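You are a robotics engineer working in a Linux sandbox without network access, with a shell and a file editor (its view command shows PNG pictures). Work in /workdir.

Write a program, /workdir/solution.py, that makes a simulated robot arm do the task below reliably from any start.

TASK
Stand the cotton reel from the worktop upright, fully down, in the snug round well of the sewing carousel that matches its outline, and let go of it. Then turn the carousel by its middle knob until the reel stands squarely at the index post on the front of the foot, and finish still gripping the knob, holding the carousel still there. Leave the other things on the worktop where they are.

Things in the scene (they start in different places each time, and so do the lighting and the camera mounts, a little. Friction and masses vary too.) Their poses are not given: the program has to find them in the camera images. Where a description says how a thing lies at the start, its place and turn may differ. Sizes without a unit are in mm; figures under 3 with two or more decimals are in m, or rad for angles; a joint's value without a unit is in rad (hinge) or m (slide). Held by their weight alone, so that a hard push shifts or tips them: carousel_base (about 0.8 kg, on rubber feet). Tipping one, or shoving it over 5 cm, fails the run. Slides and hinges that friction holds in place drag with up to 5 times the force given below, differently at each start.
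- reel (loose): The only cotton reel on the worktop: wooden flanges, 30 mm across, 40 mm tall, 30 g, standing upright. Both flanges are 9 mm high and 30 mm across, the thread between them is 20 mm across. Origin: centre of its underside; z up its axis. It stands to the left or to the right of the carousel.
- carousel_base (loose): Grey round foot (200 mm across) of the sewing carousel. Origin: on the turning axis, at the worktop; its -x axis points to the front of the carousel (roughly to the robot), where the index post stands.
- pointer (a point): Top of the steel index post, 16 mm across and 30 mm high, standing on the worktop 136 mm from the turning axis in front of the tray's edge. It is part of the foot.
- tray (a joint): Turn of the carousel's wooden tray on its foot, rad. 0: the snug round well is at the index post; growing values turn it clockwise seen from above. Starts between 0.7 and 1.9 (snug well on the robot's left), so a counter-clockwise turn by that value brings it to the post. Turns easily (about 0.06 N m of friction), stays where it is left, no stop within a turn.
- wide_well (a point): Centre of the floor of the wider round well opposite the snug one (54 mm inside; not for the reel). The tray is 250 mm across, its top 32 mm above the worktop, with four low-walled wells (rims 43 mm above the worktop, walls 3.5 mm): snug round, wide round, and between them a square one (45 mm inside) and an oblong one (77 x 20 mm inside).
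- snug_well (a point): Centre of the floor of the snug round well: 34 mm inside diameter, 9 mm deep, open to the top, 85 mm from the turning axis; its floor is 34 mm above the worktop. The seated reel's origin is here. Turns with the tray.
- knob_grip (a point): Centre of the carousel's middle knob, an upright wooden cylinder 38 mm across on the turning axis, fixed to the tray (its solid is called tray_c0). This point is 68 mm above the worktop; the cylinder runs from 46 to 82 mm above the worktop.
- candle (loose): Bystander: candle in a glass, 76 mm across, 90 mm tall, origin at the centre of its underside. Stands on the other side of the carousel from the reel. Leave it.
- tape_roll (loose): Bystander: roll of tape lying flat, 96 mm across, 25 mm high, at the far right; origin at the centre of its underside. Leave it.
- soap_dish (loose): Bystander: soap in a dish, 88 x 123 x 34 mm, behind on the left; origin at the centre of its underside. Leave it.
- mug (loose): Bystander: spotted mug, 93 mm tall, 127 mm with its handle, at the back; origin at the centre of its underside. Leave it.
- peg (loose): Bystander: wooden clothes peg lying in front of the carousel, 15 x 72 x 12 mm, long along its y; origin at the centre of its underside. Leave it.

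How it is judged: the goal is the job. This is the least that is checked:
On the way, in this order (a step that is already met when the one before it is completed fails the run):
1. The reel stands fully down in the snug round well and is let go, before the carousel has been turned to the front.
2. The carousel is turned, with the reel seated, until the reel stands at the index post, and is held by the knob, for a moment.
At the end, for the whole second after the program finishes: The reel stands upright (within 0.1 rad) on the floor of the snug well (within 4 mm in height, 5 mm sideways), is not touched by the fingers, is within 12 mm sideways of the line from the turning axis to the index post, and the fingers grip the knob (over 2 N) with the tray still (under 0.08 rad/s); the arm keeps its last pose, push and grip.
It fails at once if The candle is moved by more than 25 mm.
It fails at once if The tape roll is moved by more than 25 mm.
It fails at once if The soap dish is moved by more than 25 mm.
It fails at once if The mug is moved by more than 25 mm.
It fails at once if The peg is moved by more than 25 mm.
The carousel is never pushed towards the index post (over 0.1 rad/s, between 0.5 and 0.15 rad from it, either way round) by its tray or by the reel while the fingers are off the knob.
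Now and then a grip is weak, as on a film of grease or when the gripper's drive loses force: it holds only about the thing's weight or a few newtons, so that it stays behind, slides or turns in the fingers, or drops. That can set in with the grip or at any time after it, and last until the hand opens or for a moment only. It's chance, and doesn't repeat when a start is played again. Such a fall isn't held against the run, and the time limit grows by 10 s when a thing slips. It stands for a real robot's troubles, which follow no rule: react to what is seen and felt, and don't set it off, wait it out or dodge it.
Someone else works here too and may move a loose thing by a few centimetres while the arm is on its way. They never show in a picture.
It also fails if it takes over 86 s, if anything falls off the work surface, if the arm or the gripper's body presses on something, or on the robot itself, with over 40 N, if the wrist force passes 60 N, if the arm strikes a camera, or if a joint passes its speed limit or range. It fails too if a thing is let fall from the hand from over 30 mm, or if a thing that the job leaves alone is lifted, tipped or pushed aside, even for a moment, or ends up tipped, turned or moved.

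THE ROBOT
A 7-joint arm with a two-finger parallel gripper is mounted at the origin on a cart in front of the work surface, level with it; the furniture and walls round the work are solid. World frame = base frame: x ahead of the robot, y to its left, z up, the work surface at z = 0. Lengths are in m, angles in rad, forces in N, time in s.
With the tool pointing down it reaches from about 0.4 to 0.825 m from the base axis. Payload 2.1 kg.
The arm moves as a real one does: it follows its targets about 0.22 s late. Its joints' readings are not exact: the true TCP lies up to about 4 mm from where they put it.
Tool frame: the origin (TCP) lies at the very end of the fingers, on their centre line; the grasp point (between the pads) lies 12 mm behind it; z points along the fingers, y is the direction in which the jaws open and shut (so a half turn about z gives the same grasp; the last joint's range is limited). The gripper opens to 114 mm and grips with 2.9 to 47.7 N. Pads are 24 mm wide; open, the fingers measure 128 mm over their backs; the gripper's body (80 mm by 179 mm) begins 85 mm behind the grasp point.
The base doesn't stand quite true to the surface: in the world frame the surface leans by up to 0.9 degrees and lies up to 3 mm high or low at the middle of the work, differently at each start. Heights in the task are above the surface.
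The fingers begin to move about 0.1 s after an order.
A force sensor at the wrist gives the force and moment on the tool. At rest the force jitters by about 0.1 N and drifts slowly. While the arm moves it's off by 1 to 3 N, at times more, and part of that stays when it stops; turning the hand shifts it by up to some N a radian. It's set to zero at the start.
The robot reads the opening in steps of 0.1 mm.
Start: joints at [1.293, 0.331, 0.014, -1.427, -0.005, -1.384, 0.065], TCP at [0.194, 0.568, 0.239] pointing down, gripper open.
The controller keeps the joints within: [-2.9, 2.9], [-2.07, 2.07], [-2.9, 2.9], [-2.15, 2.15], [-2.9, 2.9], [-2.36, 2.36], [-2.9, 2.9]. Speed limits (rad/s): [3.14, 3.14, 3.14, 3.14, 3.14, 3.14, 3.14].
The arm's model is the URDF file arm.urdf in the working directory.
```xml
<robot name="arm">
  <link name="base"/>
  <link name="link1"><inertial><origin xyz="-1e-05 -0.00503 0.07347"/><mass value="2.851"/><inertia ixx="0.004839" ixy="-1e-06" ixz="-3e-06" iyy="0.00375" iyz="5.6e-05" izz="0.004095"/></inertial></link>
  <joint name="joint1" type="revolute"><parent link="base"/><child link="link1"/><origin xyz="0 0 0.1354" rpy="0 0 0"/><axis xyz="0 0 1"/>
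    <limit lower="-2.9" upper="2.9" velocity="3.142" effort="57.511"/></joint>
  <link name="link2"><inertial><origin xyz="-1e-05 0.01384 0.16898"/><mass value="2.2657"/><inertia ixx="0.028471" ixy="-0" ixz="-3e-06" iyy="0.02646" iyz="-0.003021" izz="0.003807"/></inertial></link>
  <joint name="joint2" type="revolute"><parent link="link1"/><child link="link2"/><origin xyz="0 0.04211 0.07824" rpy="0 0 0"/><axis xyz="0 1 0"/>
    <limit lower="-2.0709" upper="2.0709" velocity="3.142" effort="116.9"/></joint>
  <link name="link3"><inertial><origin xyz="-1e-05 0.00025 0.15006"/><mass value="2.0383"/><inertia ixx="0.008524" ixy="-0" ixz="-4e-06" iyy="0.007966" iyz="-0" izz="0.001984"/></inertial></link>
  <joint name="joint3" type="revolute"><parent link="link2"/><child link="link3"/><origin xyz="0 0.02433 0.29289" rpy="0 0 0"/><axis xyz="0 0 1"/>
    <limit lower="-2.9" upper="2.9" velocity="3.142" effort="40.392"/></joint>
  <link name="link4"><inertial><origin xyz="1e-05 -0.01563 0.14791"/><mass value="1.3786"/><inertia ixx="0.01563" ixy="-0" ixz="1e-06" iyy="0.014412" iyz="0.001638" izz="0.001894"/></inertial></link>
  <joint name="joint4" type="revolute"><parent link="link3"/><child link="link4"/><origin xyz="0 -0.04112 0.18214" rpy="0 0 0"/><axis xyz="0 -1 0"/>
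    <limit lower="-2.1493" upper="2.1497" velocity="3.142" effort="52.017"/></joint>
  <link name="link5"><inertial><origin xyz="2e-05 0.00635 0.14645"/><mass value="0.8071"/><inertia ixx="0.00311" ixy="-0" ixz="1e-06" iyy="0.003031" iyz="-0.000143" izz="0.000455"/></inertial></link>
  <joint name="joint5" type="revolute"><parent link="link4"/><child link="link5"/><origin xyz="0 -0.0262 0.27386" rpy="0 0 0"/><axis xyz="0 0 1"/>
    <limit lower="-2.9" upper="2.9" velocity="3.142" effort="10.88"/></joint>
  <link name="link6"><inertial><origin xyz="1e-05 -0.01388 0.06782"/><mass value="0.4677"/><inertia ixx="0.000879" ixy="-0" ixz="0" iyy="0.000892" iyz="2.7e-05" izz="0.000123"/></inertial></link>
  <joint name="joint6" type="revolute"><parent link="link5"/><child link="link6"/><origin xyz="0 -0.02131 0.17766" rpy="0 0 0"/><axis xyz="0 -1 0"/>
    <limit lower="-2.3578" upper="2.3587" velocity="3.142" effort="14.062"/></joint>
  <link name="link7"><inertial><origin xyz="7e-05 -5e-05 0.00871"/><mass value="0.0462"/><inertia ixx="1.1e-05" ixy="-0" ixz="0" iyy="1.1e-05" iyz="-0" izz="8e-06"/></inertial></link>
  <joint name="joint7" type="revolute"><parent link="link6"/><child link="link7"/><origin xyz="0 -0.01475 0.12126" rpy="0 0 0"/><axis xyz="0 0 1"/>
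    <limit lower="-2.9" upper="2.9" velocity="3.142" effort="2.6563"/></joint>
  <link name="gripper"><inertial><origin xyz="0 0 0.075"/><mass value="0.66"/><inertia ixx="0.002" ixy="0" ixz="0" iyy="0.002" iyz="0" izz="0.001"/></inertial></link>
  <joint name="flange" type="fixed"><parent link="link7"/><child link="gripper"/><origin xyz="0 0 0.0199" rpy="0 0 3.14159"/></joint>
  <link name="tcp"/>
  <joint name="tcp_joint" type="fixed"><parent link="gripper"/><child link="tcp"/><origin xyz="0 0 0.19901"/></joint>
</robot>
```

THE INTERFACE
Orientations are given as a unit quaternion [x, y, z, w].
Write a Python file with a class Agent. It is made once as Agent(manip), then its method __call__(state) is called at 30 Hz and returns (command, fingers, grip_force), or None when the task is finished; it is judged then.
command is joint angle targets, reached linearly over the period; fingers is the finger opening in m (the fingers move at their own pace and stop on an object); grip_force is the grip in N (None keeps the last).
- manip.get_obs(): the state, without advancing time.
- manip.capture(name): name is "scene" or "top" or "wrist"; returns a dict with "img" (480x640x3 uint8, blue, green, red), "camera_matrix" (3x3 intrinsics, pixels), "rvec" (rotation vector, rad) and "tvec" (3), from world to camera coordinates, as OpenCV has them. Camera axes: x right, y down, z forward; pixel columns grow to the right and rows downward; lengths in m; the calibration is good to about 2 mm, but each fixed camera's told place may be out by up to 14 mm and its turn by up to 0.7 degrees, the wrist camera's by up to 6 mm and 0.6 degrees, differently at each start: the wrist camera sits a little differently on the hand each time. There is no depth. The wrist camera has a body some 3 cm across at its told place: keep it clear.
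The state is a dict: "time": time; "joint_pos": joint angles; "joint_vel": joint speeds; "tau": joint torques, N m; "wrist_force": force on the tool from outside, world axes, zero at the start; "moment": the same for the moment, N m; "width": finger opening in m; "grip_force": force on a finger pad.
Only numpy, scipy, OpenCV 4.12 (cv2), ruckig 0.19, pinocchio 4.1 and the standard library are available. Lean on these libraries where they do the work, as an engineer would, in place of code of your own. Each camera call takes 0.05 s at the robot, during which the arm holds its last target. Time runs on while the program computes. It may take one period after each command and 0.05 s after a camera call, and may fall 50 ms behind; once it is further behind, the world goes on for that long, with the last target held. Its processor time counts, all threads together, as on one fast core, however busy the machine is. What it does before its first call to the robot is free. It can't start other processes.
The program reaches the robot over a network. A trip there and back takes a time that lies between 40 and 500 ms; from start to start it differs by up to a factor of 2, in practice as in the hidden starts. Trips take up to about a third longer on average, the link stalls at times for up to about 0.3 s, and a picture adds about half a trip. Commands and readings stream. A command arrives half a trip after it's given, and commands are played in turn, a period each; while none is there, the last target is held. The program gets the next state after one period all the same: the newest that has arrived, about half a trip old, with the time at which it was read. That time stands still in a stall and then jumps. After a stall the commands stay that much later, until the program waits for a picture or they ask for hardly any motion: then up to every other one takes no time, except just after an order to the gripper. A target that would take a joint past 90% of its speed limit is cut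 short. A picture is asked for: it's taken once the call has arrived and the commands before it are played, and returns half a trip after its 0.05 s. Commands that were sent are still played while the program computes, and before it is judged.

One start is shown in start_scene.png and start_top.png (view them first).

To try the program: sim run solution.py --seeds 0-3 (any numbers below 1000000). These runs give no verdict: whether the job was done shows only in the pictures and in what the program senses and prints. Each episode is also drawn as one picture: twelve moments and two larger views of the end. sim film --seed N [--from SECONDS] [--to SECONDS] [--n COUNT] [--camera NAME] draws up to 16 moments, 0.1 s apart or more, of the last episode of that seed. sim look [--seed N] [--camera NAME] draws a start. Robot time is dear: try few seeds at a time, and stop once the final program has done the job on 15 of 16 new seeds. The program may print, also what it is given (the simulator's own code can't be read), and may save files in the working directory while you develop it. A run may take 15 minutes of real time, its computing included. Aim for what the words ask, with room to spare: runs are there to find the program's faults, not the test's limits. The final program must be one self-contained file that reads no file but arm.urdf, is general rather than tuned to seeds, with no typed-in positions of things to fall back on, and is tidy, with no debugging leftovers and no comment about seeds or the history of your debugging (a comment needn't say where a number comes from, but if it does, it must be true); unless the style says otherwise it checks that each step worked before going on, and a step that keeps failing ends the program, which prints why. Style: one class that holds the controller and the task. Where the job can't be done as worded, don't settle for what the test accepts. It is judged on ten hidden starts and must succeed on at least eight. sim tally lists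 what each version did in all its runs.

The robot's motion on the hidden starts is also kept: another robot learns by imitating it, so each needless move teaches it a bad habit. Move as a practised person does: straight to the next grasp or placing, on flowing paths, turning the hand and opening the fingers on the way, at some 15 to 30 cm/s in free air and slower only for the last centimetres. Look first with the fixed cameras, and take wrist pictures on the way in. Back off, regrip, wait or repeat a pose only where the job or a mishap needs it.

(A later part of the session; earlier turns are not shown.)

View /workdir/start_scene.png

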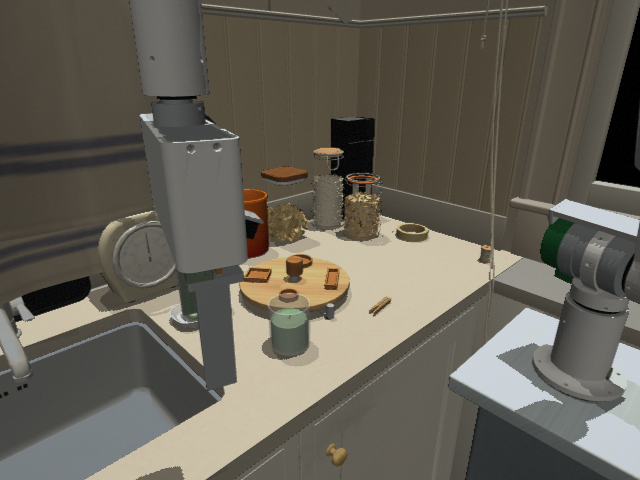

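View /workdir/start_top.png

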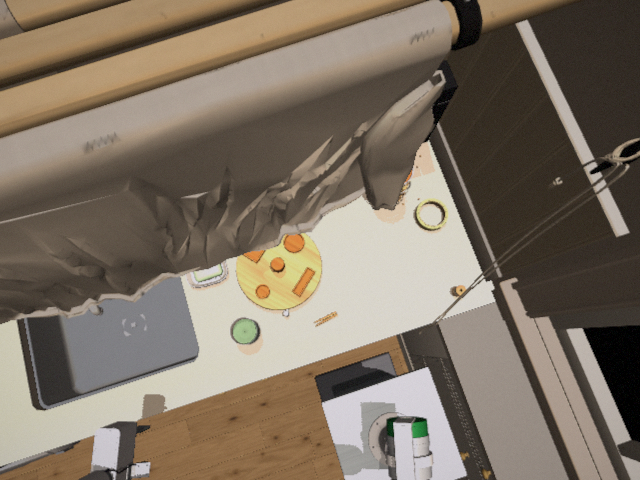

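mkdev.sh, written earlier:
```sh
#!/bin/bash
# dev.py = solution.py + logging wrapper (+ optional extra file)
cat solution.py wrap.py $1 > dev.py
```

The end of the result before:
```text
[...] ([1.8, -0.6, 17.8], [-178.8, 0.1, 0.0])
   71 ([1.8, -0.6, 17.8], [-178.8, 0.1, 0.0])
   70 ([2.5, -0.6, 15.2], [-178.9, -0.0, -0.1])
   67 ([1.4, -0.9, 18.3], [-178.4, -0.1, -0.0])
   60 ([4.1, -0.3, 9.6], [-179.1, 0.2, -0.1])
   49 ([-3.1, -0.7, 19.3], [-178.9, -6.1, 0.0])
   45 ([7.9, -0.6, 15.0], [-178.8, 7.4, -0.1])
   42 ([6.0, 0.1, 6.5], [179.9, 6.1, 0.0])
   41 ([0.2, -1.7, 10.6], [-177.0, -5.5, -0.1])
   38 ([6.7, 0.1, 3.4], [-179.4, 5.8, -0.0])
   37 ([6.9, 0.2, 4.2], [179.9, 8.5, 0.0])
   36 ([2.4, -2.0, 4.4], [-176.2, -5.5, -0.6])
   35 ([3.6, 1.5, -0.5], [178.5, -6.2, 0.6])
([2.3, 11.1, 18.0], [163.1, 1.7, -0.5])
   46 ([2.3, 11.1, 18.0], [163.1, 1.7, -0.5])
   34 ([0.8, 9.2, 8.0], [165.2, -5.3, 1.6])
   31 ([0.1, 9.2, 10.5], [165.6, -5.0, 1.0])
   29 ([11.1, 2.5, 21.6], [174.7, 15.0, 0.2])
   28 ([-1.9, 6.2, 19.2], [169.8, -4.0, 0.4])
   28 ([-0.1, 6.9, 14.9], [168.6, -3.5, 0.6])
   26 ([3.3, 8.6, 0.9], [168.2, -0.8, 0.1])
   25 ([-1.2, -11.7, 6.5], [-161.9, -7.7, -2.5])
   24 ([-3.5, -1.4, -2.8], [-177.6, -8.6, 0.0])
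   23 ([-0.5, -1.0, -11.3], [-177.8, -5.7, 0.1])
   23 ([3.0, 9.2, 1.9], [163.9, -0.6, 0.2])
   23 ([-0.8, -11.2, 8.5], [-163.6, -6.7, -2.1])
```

```bash
cd /workdir; cat > exp.py <<'E'

def _task(s):
    s.q=np.array(s.state["joint_pos"]);s.pose=s.measured_pose();reel=s.survey()
    for F,dz in CASES:
        view,reel=yield from s.approach_reel(reel)
        g=s.grasp_pose(reel.translation);g[2]+=dz
        yield from s.lower(g,.05,GENTLE);yield from s.close(REEL_IN_PADS,F);yield from s.wait(lambda:False,.2);w0=s.state['width']
        held=s.frame(g).inverse()*reel
        p=g.copy();p[:3]+=.004*s.frame(g).rotation[:,1]
        yield from s.move([p],NEAR);yield from s.wait(lambda:False,.5);s.lifting=HEAD_START_TIME
        yield from s.move([s.raised(.02)],NEAR);yield from s.wait(lambda:False,1.)
        v=s.look('wrist')
        try: h=_A.find_held_reel(s,v,held);print('RESULT',F,dz,round(w0*1e3,1),round(s.state['width']*1e3,1),_ps(s,h))
        except RuntimeError: print('RESULT',F,dz,w0,s.state['width'],'unseen')
        yield from s.move([g+[0,0,.002,0,0,0]],NEAR);yield from s.settle();yield from s.release(OPEN_REEL)
Agent.task=_task
CASES=[(3,0),(5,0),(8,0),(14,0),(30,0),(5,-.006),(14,-.006),(5,.005)]
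E
./mkdev.sh exp.py; sim run dev.py --seeds 11 | grep "RESULT\|seed\|Stop\|Error"
```

```text
seed 11: ran (71.64 s, 0.08 s of it while the program computed)
    RESULT 3 0 27.4 27.2 ([1.0, 0.7, 19.5], [179.3, 0.3, -0.0])
    RESULT 5 0 27.1 27.1 ([0.1, 0.6, 21.8], [179.4, 0.0, 0.0])
    RESULT 8 0 26.9 26.9 ([-0.1, 0.4, 22.3], [179.7, 0.2, -0.0])
    RESULT 14 0 26.7 26.7 ([0.1, 0.4, 22.0], [179.7, 0.2, -0.0])
    RESULT 30 0 26.1 26.1 ([0.0, 0.6, 22.1], [179.4, 0.0, 0.0])
    RESULT 5 -0.006 26.3 26.3 ([0.3, 0.8, 15.8], [179.4, 0.2, -0.0])
    RESULT 14 -0.006 26.0 26.0 ([-0.1, 0.7, 16.2], [179.5, -0.0, 0.0])
    RESULT 5 0.005 26.9 26.9 ([0.1, 0.6, 27.3], [179.4, 0.2, -0.0])
seed 11 drawn, picture: /workdir/pics/film_43_11.png
```

```bash
cd /workdir && cat solution.py
```

```bash
cd /workdir && ls; cat edh.py; cat mkdev.sh; cat dbg.py; cat replay.py; sim tally
```

```text
"""Seat the cotton reel in the carousel's snug well, then turn it to the index post.

Vision works on log(red / blue), which ignores shadows and tells worktop, pale wood, dark wood
and steel apart. A template search finds a thing roughly; its outline is then fitted to the edges.
The fingers' own outline, fitted in the same way, corrects the wrist camera's mount.

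A hand pose is [x, y, z, yaw, lean about x, lean about y] of the TCP, pointing down when upright.
"""
from types import SimpleNamespace

import cv2
import numpy as np
import pinocchio as pin
import ruckig
from scipy.ndimage import map_coordinates, maximum_filter1d

PERIOD = 1 / 30
UP = np.array([0.0, 0.0, 1.0])

# The things' sizes.
REEL_R, REEL_H = 0.015, 0.040
REEL_IN_PADS = 0.028    # the opening read when the soft pads hold the reel
TRAY_R, TRAY_TOP, RIM_TOP, WELL_FLOOR = 0.125, 0.032, 0.043, 0.034
WELL_OUT, POST_OUT, POST_H = 0.085, 0.136, 0.030
KNOB_R, KNOB_TOP = 0.019, 0.082
CANDLE_R, CANDLE_H = 0.038, 0.090
SEAT = pin.SE3(np.eye(3), np.array([WELL_OUT, 0, WELL_FLOOR]))

# The robot: the wrist camera's told mount on the tool, the least span from shoulder to wrist that
# the elbow allows, and how far the last joint may twist the hand from pointing outwards.
MOUNT = pin.SE3(pin.exp3(np.array([-0.1944, -0.1903, 1.5616])), np.array([0.071, 0.007, -0.1787]))
SHOULDER, WRIST_BACK = np.array([0.0, 0.0, 0.2136]), 0.340
MIN_SPAN, MAX_TWIST = 0.455, 2.7
# Shoulder and elbow stick as a lift begins, which would drag the reel; their targets get a head start.
HEAD_START, HEAD_START_TIME = np.array([0.0, 0.004, 0.0, 0.004, 0.0, 0.0, 0.0]), 0.6

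# The kitchen's fixed furnishings, used only to keep the hand's body and camera clear of them:
# the side wall, its window sill (as far back as SILL_X), and the tall things along the back
# as cylinders (x, y, radius, height).
WALL_Y, SILL_Y, SILL_X = -0.41, -0.375, 0.34
FURNISHINGS = np.array([[0.679, -0.218, 0.055, 0.19], [0.83, -0.195, 0.06, 0.26],
                        [0.83, -0.07, 0.07, 0.21], [0.83, 0.115, 0.075, 0.18],
                        [0.80, 0.42, 0.085, 0.22]])

# Fingertip heights, openings, grips and speeds.
Z_ON_KNOB, Z_OVER_KNOB, Z_LOOK, Z_CARRY, Z_SEARCH = 0.056, 0.105, 0.10, 0.125, 0.22
OPEN_REEL, OPEN_KNOB = 0.056, 0.060
GRIP_REEL, GRIP_KNOB = 8.0, 35.0
FAST, NEAR, GENTLE, SLOW = 0.28, 0.18, 0.06, 0.03
METRES_PER_RAD = 0.2
TRIES = 4


class Agent:
    def __init__(self, manip):
        self.manip = manip
        self.model = pin.buildModelFromUrdf("arm.urdf")
        self.data = self.model.createData()
        self.tcp = self.model.getFrameId("tcp")
        self.state = self.q = self.pose = None
        self.opening, self.grip = OPEN_REEL, GRIP_REEL
        self.lifting = 0.0      # time for which the head start still acts
        self.mount = MOUNT
        self.mount_info = np.diag(1 / np.array([0.004] * 3 + [0.006] * 3) ** 2)
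        self.tray = None        # on the axis at worktop level, x towards the snug well
        self.post = None        # bearing of the index post from the axis
        self.obstacles = FURNISHINGS
        self.reel_home = None   # a spot known to be free: where the reel first stood
        self.steps = self.task()

    def __call__(self, state):
        self.state, before = state, self.q
        try:
            next(self.steps)
        except StopIteration:
            return None
        except RuntimeError as error:
            print("Stopped:", error)
            return None
        speed = 0.0 if before is None else (self.q - before) / PERIOD
        lead = HEAD_START * np.tanh(speed / 0.01) * min(1.0, 2 * self.lifting / HEAD_START_TIME)
        self.lifting = max(0.0, self.lifting - PERIOD)
        return self.q + lead, self.opening, self.grip

    # ------------------------------------------------------------------ the task

    def task(self):
        self.q = np.array(self.state["joint_pos"])
        self.pose = self.measured_pose()
        reel = self.survey()
        for _ in range(TRIES + 2):
            if reel is None:
                reel = yield from self.search()
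            placed = self.in_snug_well(reel)
            if not placed:
                held = yield from self.pick(reel)
                placed = held is not None and (yield from self.place(held))
            if placed and (yield from self.approach_knob()):
                break
            reel = None
        else:
            raise RuntimeError("the reel could not be seated in the snug well")
        yield from self.turn()

    def survey(self):
        """Find the carousel, and the reel if it shows, from where the arm starts."""
        top = self.look("top")
        self.look("wrist")
        self.tray = self.find_tray(top, self.floor_plan(top, TRAY_TOP + 0.006))
        if self.tray is None:
            raise RuntimeError("the top camera does not show the carousel")
        self.post = self.find_post(top)
        knob = [*self.tray.translation[:2], KNOB_R + 0.015, KNOB_TOP]
        self.obstacles = np.vstack([FURNISHINGS, knob, *self.find_candle(top)])
        return self.find_standing_reel(top)

    def pick(self, reel):
        """Grip the reel by its top flange; returns its pose in the tool's frame, or None."""
        view, reel = yield from self.approach_reel(reel)
        if reel is not None and not self.stands(reel):
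            reel = yield from self.stand_up(view, reel)
            if reel is not None:
                view, reel = yield from self.approach_reel(reel)
        if reel is None or not self.stands(reel):
            return None
        if self.reel_home is None:
            self.reel_home = reel.translation.copy()
        grasp = self.grasp_pose(reel.translation, self.clutter(view, reel))
        height = 0.05 if np.linalg.norm((grasp - self.pose)[3:]) < 0.2 else self.pose[2] - grasp[2]
        if (yield from self.take(grasp, height, GENTLE)):
            return self.frame(grasp).inverse() * reel
        return None

    def take(self, grasp, height, speed):
        """Come down on the reel and grip it, ready to lift."""
        if not ((yield from self.lower(grasp, height, speed)) and (yield from self.close(REEL_IN_PADS, GRIP_REEL))):
            return False
        self.lifting = HEAD_START_TIME
        return True

    def approach_reel(self, reel):
        """Go over the reel, clear of the wall even if it was seen a little amiss, and look again."""
        spot = reel.translation
        over = self.off_wall(self.grasp_pose(spot))
        by_tall = (np.linalg.norm(FURNISHINGS[:, :2] - spot[:2], axis=1) - FURNISHINGS[:, 2]).min() < 0.13
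        over[2] = max(spot[2] + Z_LOOK, Z_CARRY + 0.005 if by_tall else 0.0)
        yield from self.move(self.route(over), FAST)
        view = self.look("wrist")
        return view, self.find_reel(view, spot)

    def place(self, held):
        """Carry the reel to the snug well, stand it in it and let go; False if it is lost."""
        yaws = self.turning_yaws()
        yaws = [np.clip(self.pose[3], yaws[0], yaws[-1]), *yaws]
        over = max((self.hand_for(held, yaw) for yaw in yaws), key=self.merit)
        over[2] += 0.028
        # The pause is low, so that a reel slipping on the way down cannot get under shut fingers.
        yield from self.move(self.route(over, Z_CARRY), FAST, stop=self.lost_reel)
        for _ in range(TRIES):
            if self.lost_reel():
                return False
            view = self.look("wrist")
            held = self.find_held_reel(view, held)
            self.update_carousel(view)
            goal = self.hand_for(held, self.pose[3])
            yield from self.lower(goal, max(0.02, self.pose[2] - goal[2]), SLOW, stop=self.lost_reel)
            yield from self.settle()
            if self.lost_reel():
                return False
            if self.measured_pose()[2] < goal[2] + 0.004:
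                yield from self.release(OPEN_KNOB)
                return True
            print("The reel caught on the rim; lifting it for another look.")
            yield from self.move([self.raised(0.02)], NEAR)
        raise RuntimeError("the reel keeps catching on the well's rim")

    def approach_knob(self):
        """Go over the knob; True if the reel is seen seated from there."""
        self.opening = OPEN_KNOB
        over = self.on_knob(Z_OVER_KNOB)
        yaws = self.turning_yaws()
        if not yaws[0] - 0.1 < over[3] < yaws[-1] + 0.1:
            over[3] = np.clip(over[3], yaws[0], yaws[-1])
        yield from self.move(self.route(over, bend=0.025), NEAR)
        view = self.look("wrist")
        self.update_carousel(view)
        return self.reel_seated(view)

    def turn(self):
        """Turn the reel to the post by the knob, and keep hold."""
        for _ in range(TRIES):
            if (yield from self.lower(self.on_knob(Z_ON_KNOB), 0.04, GENTLE)):
                break
            yield from self.approach_knob()
        else:
            raise RuntimeError("the fingers keep meeting something on their way to the knob")
        for _ in range(TRIES + 2):
            if not (yield from self.close(2 * KNOB_R, GRIP_KNOB)):
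                raise RuntimeError("the fingers get no hold of the knob")
            yield from self.move([self.pose + self.turn_left() * np.eye(6)[3]], NEAR, stop=self.knob_loose)
            yield from self.settle()
            view = self.look("wrist")
            self.update_carousel(view)
            left = self.turn_left()
            if abs(left) < 0.04 and not self.knob_loose():
                if self.post is None:
                    raise RuntimeError("the index post is nowhere to be seen")
                if not self.reel_seated(view):
                    raise RuntimeError("the reel is no longer seen in its well")
                print(f"Done: the well is {abs(left) * WELL_OUT * 1000:.1f} mm off the line to the post.")
                return
            if abs(left) > 0.1 or self.knob_loose():
                print("The grip on the knob slipped; taking a fresh one.")
                yield from self.release(OPEN_KNOB)
                back = min(0.0, self.turning_yaws()[-1] - self.pose[3])
                yield from self.move([self.on_knob(Z_ON_KNOB, back)], FAST)
        raise RuntimeError("the knob keeps slipping in the fingers")

    def search(self):
        """Look for a lost reel: from here, from above where it was lost, then round the carousel."""
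        print("Looking for the reel.")
        lost_at = self.measured_pose()[:2]
        yield from self.release(OPEN_REEL)
        front = self.tray.translation[:2] - [0.08, 0]
        around = sorted((front + [0, side] for side in (0.28, 0, -0.28)), key=lambda p: np.linalg.norm(p - lost_at))
        places = [[*p, Z_SEARCH] for p in around]
        if self.pose[2] < Z_SEARCH - 0.01:
            places = [[*self.pose[:2], max(self.pose[2], Z_LOOK)], [*lost_at, Z_SEARCH]] + places
        for place in places:
            over = max((self.hand_at(place, yaw) for yaw in self.yaws_at(place)), key=self.merit)
            yield from self.move(self.route(self.off_wall(over)), FAST)
            yield from self.wait(lambda: self.state["width"] > OPEN_REEL - 0.001, 1.0)
            view = self.look("wrist")
            self.update_carousel(view, needed=False)
            reel = self.tray * SEAT if self.reel_seated(view) else self.find_reel(view)
            if reel is not None:
                return reel
        raise RuntimeError("the reel is nowhere to be seen")

    def stand_up(self, view, reel):
        """Take a lying reel with the hand leaning one way and set it down leaning the other way."""
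        print("The reel lies on its side; standing it up.")
        centre, clutter = reel.act(REEL_H / 2 * UP), self.clutter(view, reel)
        bearing = np.arctan2(centre[1], centre[0])
        grasps = []
        for end in (reel.rotation[:, 2], -reel.rotation[:, 2]):
            up, across = (UP + end) / np.sqrt(2), (end - UP) / np.sqrt(2)
            tip = centre + 0.0155 * end - 0.007 * up - 0.006 * across
            upturned = pin.SE3(pin.Quaternion.FromTwoVectors(UP, end).matrix(), centre - REEL_H / 2 * end)
            for half_turn in (0, np.pi):
                twist = (np.arctan2(end[1], end[0]) + half_turn - bearing + np.pi) % (2 * np.pi) - np.pi
                grasps.append((self.hand_at(tip, bearing + twist, up), upturned))
        grasp, upturned = self.roomiest(grasps, clutter)
        held = self.frame(grasp).inverse() * upturned
        over = np.r_[grasp[:2], Z_CARRY, grasp[3:]]
        yield from self.move(self.route(over), NEAR)
        if not (yield from self.take(grasp, 0.05, SLOW)):
            return None

        homes = [] if self.reel_home is None else [self.reel_home]
        if centre[2] < TRAY_TOP and np.linalg.norm(centre - self.tray.translation) > TRAY_R + 0.05:
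            homes.append(centre - REEL_R * UP)
        stands = []
        for home in homes:
            for spin in np.linspace(-np.pi, np.pi, 25):
                stand = pin.SE3(pin.exp3(spin * UP), home)
                lean = (stand * held.inverse()).rotation
                ahead = pin.Quaternion.FromTwoVectors(-lean[:, 2], UP).matrix() @ lean[:, 0]
                yaw = grasp[3] + (np.arctan2(ahead[1], ahead[0]) - grasp[3] + np.pi) % (2 * np.pi) - np.pi
                stands.append((self.hand_at((stand * held.inverse()).translation, yaw, -lean[:, 2]), stand))
        yield from self.move([self.raised(Z_CARRY - self.pose[2])], NEAR, stop=self.lost_reel)
        goal, stand = self.roomiest(stands)
        yield from self.move([np.r_[goal[:2], Z_CARRY, goal[3:]]], NEAR, stop=self.lost_reel)
        if self.lost_reel():
            return None
        yield from self.lower(goal, 0.03, SLOW, stop=self.lost_reel)
        yield from self.settle()
        yield from self.release(OPEN_REEL)
        return stand

    def knob_loose(self):
        return self.state["grip_force"] < GRIP_KNOB / 2

    def lost_reel(self):
        return self.state["width"] < REEL_IN_PADS - 0.005

    @staticmethod
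    def stands(reel):
        return reel.rotation[2, 2] > 0.8

    def in_snug_well(self, reel):
        return self.stands(reel) and np.linalg.norm((self.tray * SEAT).actInv(reel.translation)[:2]) < 0.004

    def well_bearing(self):
        return np.arctan2(self.tray.rotation[1, 0], self.tray.rotation[0, 0]) % (2 * np.pi)

    def turn_left(self):
        """Counter-clockwise turn that brings the snug well to the post, or to the front until it is seen."""
        return (np.pi if self.post is None else self.post) - self.well_bearing()

    def turning_yaws(self):
        """Yaws from which the last joint can do the whole turn and end with the post in view."""
        x, y, _ = self.tray.translation
        last = min(self.well_bearing() - 0.6, np.arctan2(y, x) + MAX_TWIST - self.turn_left())
        return np.linspace(self.well_bearing() - 1.9, last, 20)

    def on_knob(self, height, turn=0.0):
        return self.hand_at(self.tray.act(height * UP), self.pose[3] + turn, self.tray.rotation[:, 2])
< truncated lines 309-654 >
...):
        """Centre and size of each patch of `mask`."""
        _, _, boxes, centres = cv2.connectedComponentsWithStats(mask.astype(np.uint8))
        return [(plan.points[0, 0, :2] + plan.cell * centre[::-1], plan.cell * box[2:4])
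                for box, centre in zip(boxes[1:], centres[1:])]

    # ------------------------------------------------------------------ the carousel

    @staticmethod
    def circle(radius, count, x=0.0):
        """Points and outward normals."""
        angles = np.arange(count) * 2 * np.pi / count
        normals = np.c_[np.cos(angles), np.sin(angles)]
        return radius * normals + [x, 0], normals

    @staticmethod
    def rectangle(half_x, half_y, y):
        normals = np.repeat([[1, 0], [0, 1], [-1, 0], [0, -1]], 10, axis=0)
        along = np.tile(np.linspace(-0.85, 0.85, 10), 4)[:, None] * normals[:, ::-1]
        return (normals + along) * [half_x, half_y] + [0, y], normals

    def tray_parts(self):
        """Tray, wells and knob as they show in the pictures: (points, normals, bottom, top)."""
        return [(*self.circle(0.1238, 112), 0.018, TRAY_TOP),
                (*self.circle(0.0198, 42, WELL_OUT), TRAY_TOP, RIM_TOP),
                (*self.circle(0.0298, 40, -0.0835), TRAY_TOP, RIM_TOP),
                (*self.rectangle(0.0256, 0.0256, -0.0851), TRAY_TOP, RIM_TOP),
                (*self.rectangle(0.0417, 0.0132, 0.0851), TRAY_TOP, RIM_TOP),
                (*self.circle(0.0183, 28), 0.049, 0.079)]

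    def tray_outline(self, eye):
        points, tangents = [], []
        for rim, normals, bottom, top in self.tray_parts():
            facing = ((eye[:2] - rim) * normals).sum(1) > 0
            points.append(np.c_[rim, np.where(facing, bottom, top)])
            tangents.append(np.c_[-normals[:, 1], normals[:, 0], np.zeros(len(rim))])
        return np.vstack(points), np.vstack(tangents)

    def find_tray(self, view, plan):
        """The tray's pose: its centre from its edge, its turn from the wells, then a fit of both."""
        wooden = np.clip((plan.wood - 0.1) / 0.15, 0, 1)
        edge = (self.average(wooden, self.ring(plan, TRAY_R - 0.01, TRAY_R - 0.002))
                - self.average(wooden, self.ring(plan, TRAY_R + 0.002, TRAY_R + 0.01)))
        centre = pin.SE3(np.eye(3), plan.points.reshape(-1, 3)[edge.argmax()] * [1, 1, 0])
        doubt, reaches = self.doubt(0.01, 0.01, 0.006, 0.008, 0.008, 0.1), (8, 4, 2)
        if view.tool is None:
            doubt, reaches = self.doubt(0.01, 0.01, 1e-4, 1e-4, 1e-4, 0.1), (3, 2)
        rim, *wells, _ = self.tray_parts()
        outer = len(rim[0])
        centre = self.align(view, lambda eye: [part[:outer] for part in self.tray_outline(eye)],
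                            centre, doubt, (2 * reaches[0], *reaches)).pose.translation

        rims, normals = (np.vstack([well[i] for well in wells]) for i in (0, 1))
        pairs = np.dstack([[rims - 0.005 * normals, rims + 0.005 * normals], np.full((2, len(rims)), 0.038)])
        turns = [pin.SE3(pin.exp3(angle * UP), centre) for angle in np.arange(0, 2 * np.pi, 0.04)]
        pixels = self.project(view, np.array([self.apply(turn, pairs) for turn in turns]))
        inside, outside = self.sample(view.wood, pixels).transpose(1, 0, 2)
        usable = (self.sample(view.free, pixels).min(axis=1) > 0.9) & (inside > 0.7)
        score = (np.clip(inside - outside, 0, 0.3) * usable).sum(1)
        peaks = np.flatnonzero(score == maximum_filter1d(score, 15, mode="wrap"))
        fits = [self.align(view, self.tray_outline, turns[i], doubt, reaches)
                for i in peaks[np.argsort(-score[peaks])][:3] if score[i] >= 0.7 * score.max()]
        on_wells = [fit.good[outer:outer + len(rims)].sum() for fit in fits]
        best = fits[np.argmax(on_wells)]
        return best.pose if max(on_wells) >= 30 and best.support > (0.35 if view.tool is None else 0.6) else None

    def find_post(self, view):
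        """Bearing of the steel post, which is bluer than the worktop round it; None if unseen."""
        x, y, _ = self.tray.translation
        bearings = np.pi + np.arange(-0.7, 0.7, 0.005)
        feet = np.c_[x + POST_OUT * np.cos(bearings), y + POST_OUT * np.sin(bearings), 0 * bearings]
        feet[:, 2] = self.tray.translation[2]
        body = np.vstack([np.c_[self.circle(0.006, 10)[0], np.full(10, z)] for z in (0.012, 0.021, POST_H)])
        pixels = self.project(view, feet[:, None] + body)
        wood, free = self.sample(view.wood, pixels), self.sample(view.free, pixels) > 0.9
        bare = free & (wood < 0.38)
        if not bare.any():
            return None
        score = (np.clip(np.median(wood[bare]) - wood, 0, 0.3) * free).mean(1)
        if score.max() < 0.04:
            return None
        peak = (score > 0.8 * score.max()) & (np.abs(bearings - bearings[score.argmax()]) < 0.08)
        return np.average(bearings[peak], weights=score[peak])

    def update_carousel(self, view, needed=True):
        plan = self.floor_plan(view, TRAY_TOP + 0.006, self.tray.translation[:2], (0.21, 0.21))
        tray = self.find_tray(view, plan)
        if tray is not None:
            self.tray = tray
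            self.post = self.find_post(view) or self.post
        elif needed:
            raise RuntimeError("the wrist camera cannot make out the carousel")

    def find_candle(self, view):
        """Everything green on the worktop, taken to be as tall as the candle, as obstacles."""
        plan = self.floor_plan(view, 0.06)
        green = self.sample(view.green, self.project(view, plan.points)) > 0.08
        return [[*centre, CANDLE_R + 0.02, CANDLE_H] for centre, size in self.blobs(plan, green) if size.min() > 0.03]

    # ------------------------------------------------------------------ the reel

    def reel_outline(self, eye):
        """Seen from above: the top flange all round, and the lower one where it shows past it."""
        normals = self.circle(1.0, 64)[1]
        tangents = np.c_[-normals[:, 1], normals[:, 0], np.zeros(len(normals))]
        facing = normals @ eye[:2] / np.linalg.norm(eye[:2])
        points, along = [np.c_[0.0147 * normals, np.where(facing > 0.1, 0.0363, REEL_H)]], [tangents]
        for radius, height, sense in ((0.0130, 0.0088, -1), (0.0145, 0.0023, 1)):
            rim = np.c_[radius * normals, np.full(len(normals), height)]
            crossing = rim + (eye - rim) * (0.0363 - height) / (eye[2] - height)
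            shows = (facing > 0.3) & (np.linalg.norm(crossing[:, :2], axis=1) > REEL_R + 0.0012)
            points.append(rim[shows])
            along.append(sense * tangents[shows])
        return np.vstack(points), np.vstack(along)

    def lying_outline(self, eye):
        """The reel on its side, centred and along x: the thread's four borders and the flanges' ends."""
        along = np.array([1.0, 0.0, 0.0])
        side = np.cross(along, eye) / np.linalg.norm(eye[1:])
        angles = np.linspace(-1.1, 1.1, 12)[:, None]
        arc = np.sin(angles) * side + np.cos(angles) * np.cross(side, along)
        turning = np.cross(along, arc)
        parts = []
        for s in (-1, 1):
            end = -arc * 0.0147 + s * 0.02 * along if s * eye[0] > 0.03 else arc * 0.014 + s * 0.0197 * along
            line = np.linspace(-0.008, 0.008, 8)[:, None] * along
            tip = np.linspace(0.016, 0.018, 2)[:, None] * along
            parts += [(0.0127 * arc + s * 0.0129 * along, turning, s * along), (end, turning, -s * along),
                      (line + s * 0.0127 * side, along, s * side),
                      (np.vstack([tip, -tip]) + s * 0.0147 * side, along, -s * side)]
        points, tangents, to_wood = (np.vstack([np.broadcast_to(p[i], p[0].shape) for p in parts]) for i in range(3))
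        return points, tangents * np.sign((np.cross(tangents, to_wood) * (eye - points)).sum(1))[:, None]

    def find_reel(self, view, near=None):
        reel = self.find_standing_reel(view, near)
        return self.find_fallen_reel(view) if reel is None else reel

    def find_standing_reel(self, view, near=None):
        """Pose of the reel standing on the worktop: a wooden disc with nothing wooden round it."""
        plan = (self.floor_plan(view, REEL_H) if near is None
                else self.floor_plan(view, REEL_H, near[:2], (0.12, 0.12)))
        wooden = np.clip((plan.wood - 0.1) / 0.25, 0, 1)
        disc, around = self.ring(plan, 0.004, 0.013), self.ring(plan, 0.019, 0.03)
        score = (self.average(wooden, disc) / np.maximum(self.average(plan.free, disc), 0.6)
                 - 2 * self.average(wooden, around) / np.maximum(self.average(plan.free, around), 0.3))
        if score.max() < 0.45:
            return None
        guess = pin.SE3(np.eye(3), plan.points.reshape(-1, 3)[score.argmax()] * [1, 1, 0])
        if view.tool is None:
            return guess
        fit = self.align(view, self.reel_outline, guess, self.doubt(0.005, 0.005, 0.003, 0.005, 0.005, 1e-4), (5, 3, 2))
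        return fit.pose if fit.support > 0.6 else None

    def find_fallen_reel(self, view):
        """The reel standing or lying anywhere: its wood shows on the worktop, its thread on the tray."""
        axis = self.tray.translation
        plan = self.floor_plan(view, TRAY_TOP, half=(0.27, 0.48))
        off_axis = np.linalg.norm(plan.points[..., :2] - axis[:2], axis=2)
        wood = ((plan.wood > 0.2) & (off_axis > TRAY_R + 0.008)).astype(np.uint8)
        wood = cv2.morphologyEx(wood, cv2.MORPH_OPEN, np.ones((2, 2), np.uint8))
        wood = cv2.morphologyEx(wood, cv2.MORPH_CLOSE, cv2.getStructuringElement(cv2.MORPH_ELLIPSE, (17, 17)))
        thread = (plan.wood < 0.24) & (plan.free > 0.99) & (off_axis < TRAY_R - 0.003) & (off_axis > KNOB_R)
        eye, fits = view.camera.translation, []
        for mask, floor, least in ((wood, 0.0, 0.4), (thread, TRAY_TOP, 0.22)):
            for centre, size in self.blobs(plan, mask):
                if not 0.011 < size.max() < 0.06:
                    continue
                ray = np.r_[centre, TRAY_TOP] - eye
                spot = eye + ray * (axis[2] + floor + REEL_H / 2 - eye[2]) / ray[2]
                away = np.r_[ray[:2], 0] / np.linalg.norm(ray[:2])
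                foot = pin.SE3(np.eye(3), spot - REEL_H / 2 * UP + (0.012 if floor else 0.0) * away)
                fit = self.align(view, self.reel_outline, foot,
                                 self.doubt(0.005, 0.005, 0.002, 0.01, 0.01, 1e-4), (8, 4, 2))
                fits.append((fit.good.mean() - least, fit.pose))
                for turn in np.arange(6) * np.pi / 6:
                    middle = pin.SE3(pin.exp3(turn * UP), spot - (REEL_H / 2 - REEL_R) * UP)
                    fit = self.align(view, self.lying_outline, middle,
                                     self.doubt(0.005, 0.005, 0.002, 1e-4, 1e-4, 0.3), (8, 4, 2))
                    underside = pin.SE3(pin.exp3(np.array([0, np.pi / 2, 0])), np.array([-REEL_H / 2, 0, 0]))
                    fits.append((fit.good.mean() - 0.4 + 0.2 * self.windings(view, fit.pose), fit.pose * underside))
        margin, reel = max(fits, key=lambda fit: fit[0], default=(0.0, None))
        return reel if margin > 0 else None

    def windings(self, view, middle):
        """From -1 to 1: how much more the thread of a lying reel is ribbed along x than across."""
        x, y = np.meshgrid(*[np.arange(-0.009, 0.0091, 0.001)] * 2, indexing="ij")
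        surface = np.stack([x, y, np.sqrt(0.0127 ** 2 - y ** 2)], axis=-1)
        light = self.sample(view.light, self.project(view, self.apply(middle, surface)))
        along, across = (np.median(np.abs(np.diff(light.mean(1 - k), 2))) for k in (0, 1))
        return (along - across) / (along + across + 1e-6)

    def find_held_reel(self, view, held):
        """The reel's pose in the tool's frame, allowing for its having slid or swung in the fingers."""
        def outline(eye):
            """Less what sinks into the pads; the lower flange may also show against the darker well."""
            points, tangents = self.reel_outline(eye)
            clear, low = np.abs(points[:, 1]) < self.state["width"] / 2 - 0.0005, points[:, 2] < 0.005
            return np.vstack([points[clear], points[low]]), np.vstack([tangents[clear], -tangents[low]])

        def fit_from(slide, swing, doubt, reaches):
            pivot = pin.SE3(np.eye(3), 0.035 * UP)
            moved = pivot * pin.SE3(pin.exp3(np.r_[swing, 0.0]), -slide * UP) * pivot.inverse()
            return self.align(bare, outline, view.tool * hanging * moved, doubt, reaches)

        bare = SimpleNamespace(**{**vars(view), "free": np.ones_like(view.free)})
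        lean = pin.Quaternion.FromTwoVectors(-UP, held.rotation[:, 2] * [1, 0, 1]).matrix()
        hanging = pin.SE3(lean @ np.diag([1.0, -1.0, -1.0]), held.translation * [1, 0, 1])
        fit = fit_from(0, (0, 0), self.doubt(0.001, 0.001, 0.004, 0.015, 0.015, 1e-4), (4, 3, 2, 2))
        if fit.good.sum() < 45:
            doubt = self.doubt(0.0015, 0.0015, 0.005, 0.05, 0.05, 1e-4)
            swings = [(0, 0)] + [angle * axis for axis in np.eye(2) for angle in (-0.32, -0.16, 0.16, 0.32)]
            tries = [(fit_from(slide, swing, doubt, (6, 3, 2)), np.linalg.norm(swing))
                     for slide in (-0.01, 0, 0.008, 0.016) for swing in swings]
            fit = max([(fit, 0)] + tries, key=lambda t: t[0].good.sum() - 30 * t[1])[0]
            if fit.good.sum() < 20:
                raise RuntimeError("the reel cannot be made out between the fingers")
        rim = self.circle(REEL_R + 0.001, 16)[0]
        self.mask(view, self.apply(fit.pose, np.vstack([np.c_[rim, np.full(16, z)] for z in (0, REEL_H)])))
        return view.tool.inverse() * fit.pose

    def reel_seated(self, view):
        """Whether the reel's thread shows where it should under the top flange, over the snug well."""
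        fit = self.align(view, self.reel_outline, self.tray * SEAT,
                         self.doubt(0.002, 0.002, 5e-4, 1e-3, 1e-3, 1e-4), (3, 2))
        towards = fit.pose.actInv(view.camera.translation)[:2]
        flank = np.array([[*0.013 * towards / np.linalg.norm(towards), z] for z in (0.014, 0.018, 0.022)])
        thread = self.sample(view.wood, self.project(view, self.apply(fit.pose, flank)), 1.0).min() < 0.55
        return thread and fit.good.sum() >= 16 and self.in_snug_well(fit.pose)

    def clutter(self, view, reel):
        """Places round the reel where a fingertip has no room."""
        centre = reel.act(REEL_H / 2 * UP)
        if centre[2] > TRAY_TOP:
            return self.tray.translation[:2] + self.circle(KNOB_R, 24)[0]
        plan = self.floor_plan(view, TRAY_TOP, centre[:2], (0.07, 0.07))
        other = ((plan.wood > 0.25) | (plan.wood < -0.09)).astype(np.uint8)
        points = plan.points[cv2.morphologyEx(other, cv2.MORPH_OPEN, np.ones((3, 3), np.uint8)) > 0][:, :2]
        return points[np.linalg.norm(points - centre[:2], axis=1) > 2 * REEL_R]
```

```text
arm.urdf
cal.py
cal2.py
cal3.py
cal4.py
cal5.py
data
dbg.py
dev.py
ed.py
ed2.py
edh.py
exp.py
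ins.py
kin.py
lift.py
m.png
m2.png
mishap.py
mishap2.py
mishap3.py
mkdev.sh
off.py
pics
probe.py
replay.py
show.py
solution.py
start_scene.png
start_top.png
survey.py
tr.py
u.py
wrap.py
s=open('solution.py').read()
def cut(a,b,new):
    global s
    i=s.index(a);j=s.index(b,i) if b else len(s);s=s[:i]+new+s[j:]
def rep(a,b):
    global s
    assert s.count(a)==1,(a,s.count(a));s=s.replace(a,b)
#!/bin/bash
# dev.py = solution.py + logging wrapper (+ optional extra file)
cat solution.py wrap.py $1 > dev.py
from off import *
def draw(a,v,im,f,outline,size=130):
    U=a.project(v,a.apply(f.pose,outline(f.pose.actInv(v.camera.translation))[0]));o=np.clip(U.mean(0).astype(int)-size//2,0,[640-size,480-size]);c=(slice(o[1],o[1]+size),slice(o[0],o[0]+size));k=520/size
    w=cv2.resize(cv2.applyColorMap(np.clip(v.wood[c]*150+20,0,255).astype('u1'),cv2.COLORMAP_TURBO),(520,520))
    for u in U-o: cv2.circle(w,tuple(int(round((x+.5)*k-.5)) for x in u),2,(0,0,0),-1)
    return np.vstack([cv2.resize((255*(im[c]/255)**.7).astype('u1'),(520,520)),w])
def replay(k,n):
    log,P=pickle.load(open(f'data/run_{k}.pkl','rb'));a,look=agent();v=look(*P[0][:3]);a.tray=a.find_tray(v,a.floor_plan(v,.038));a.post=a.find_post(v)
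    for p in P[1:n+1]: v=look(*p[:3])
    fits=[];al=a.align
    def al2(*x,**k):
        r=al(*x,**k);fits.append((r,x[1]));return r
    a.align=al2;return a,v,P[n][1]['img'],fits
from dbg import *
import glob,sys
for fn in sorted(glob.glob('data/run_*.pkl')):
    log,P=pickle.load(open(fn,'rb'));a,look=agent();al=a.align;last=[]
    def al2(*x,**k):
        r=al(*x,**k)
        if len(r.good)==302:last.append(f'{r.good[112:274].sum()}|{r.support:.2f}')
        return r
    a.align=al2;out=[]
    for i,p in enumerate(P):
        v=look(*p[:3]);last.clear()
        if i==0: a.tray=a.find_tray(v,a.floor_plan(v,.038));a.post=a.find_post(v)
        elif i>2:
            if p[2]['width']<.033: a.state=p[2];h=a.find_held_reel(v,pin.SE3(np.diag([1.,-1,-1]),np.array([0,0,.021]))) if '80465' not in fn else None;out.append(str(ps(h)))
            a.update_carousel(v,False)
        else: continue
        out.append(f'{np.degrees(a.well_bearing()):.0f}({",".join(last)})')
    print(fn[9:-4],*out)
for k,n in((10916,3),(10916,4),(10916,5),(10916,6),(19219,3),(19219,4)):
    a,v,im,fits=replay(k,n);a.update_carousel(v,False);fits.clear();print(ps(a.find_fallen_reel(v)),[(int(f.good.sum()),round(a.windings(v,f.pose),1)) for f,_ in fits if f.good.sum()>24])
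for i in range(12):
    d=pickle.load(open(f'data/s{i}.pkl','rb'));a,look=agent();v=look('top',d['top'],d['st']);a.tray=a.find_tray(v,a.floor_plan(v,.038));print(round(np.degrees(a.well_bearing())),end=' ')
a,v,im,fits=replay(10916,2);r=a.find_reel(v,np.array([.42,.35,0]));a.pose=np.array([.42,.35,.1,1.24,0,0]);print(a.grasp_pose(r.translation),a.body_gap(a.hand_at(r.translation+[0,0,.021],1.24)),a.find_candle(v))
versions 1-5: 24 runs
version 6, dev.py: 1 runs, on seeds 9; peak wrist force 10 N, highest fall 0 mm, largest shift of a thing to be left alone 0 mm
version 7, dev.py: 1 runs, on seeds 3; peak wrist force 10 N, highest fall 0 mm, largest shift of a thing to be left alone 0 mm
version 8, dev.py: 1 runs, on seeds 8; peak wrist force 12 N, highest fall 4 mm, largest shift of a thing to be left alone 0 mm
version 9, dev.py: 1 runs, on seeds 11; peak wrist force 3 N, highest fall 0 mm, largest shift of a thing to be left alone 0 mm
version 10, dev.py: 1 runs, on seeds 11; peak wrist force 2 N, highest fall 0 mm, largest shift of a thing to be left alone 0 mm
version 11, dev.py: 1 runs, on seeds 5; peak wrist force 6 N, highest fall 4 mm, largest shift of a thing to be left alone 0 mm
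version 12, dev.py: 1 runs, on seeds 11; peak wrist force 12 N, highest fall 2 mm, largest shift of a thing to be left alone 0 mm
version 13, dev.py: 1 runs, on seeds 7; peak wrist force 6 N, highest fall 8 mm, largest shift of a thing to be left alone 0 mm
version 14, dev.py: 1 runs, on seeds 7; peak wrist force 12 N, highest fall 0 mm, largest shift of a thing to be left alone 0 mm
version 15, solution.py as it stands: 8 runs, on seeds 100-107; peak wrist force 16 N, highest fall 0 mm, largest shift of a thing to be left alone 0 mm
version 16, dev.py: 1 runs, on seeds 105; peak wrist force 12 N, highest fall 0 mm, largest shift of a thing to be left alone 0 mm
version 17, dev.py: 1 runs, on seeds 11; peak wrist force 10 N, highest fall 0 mm, largest shift of a thing to be left alone 0 mm
```

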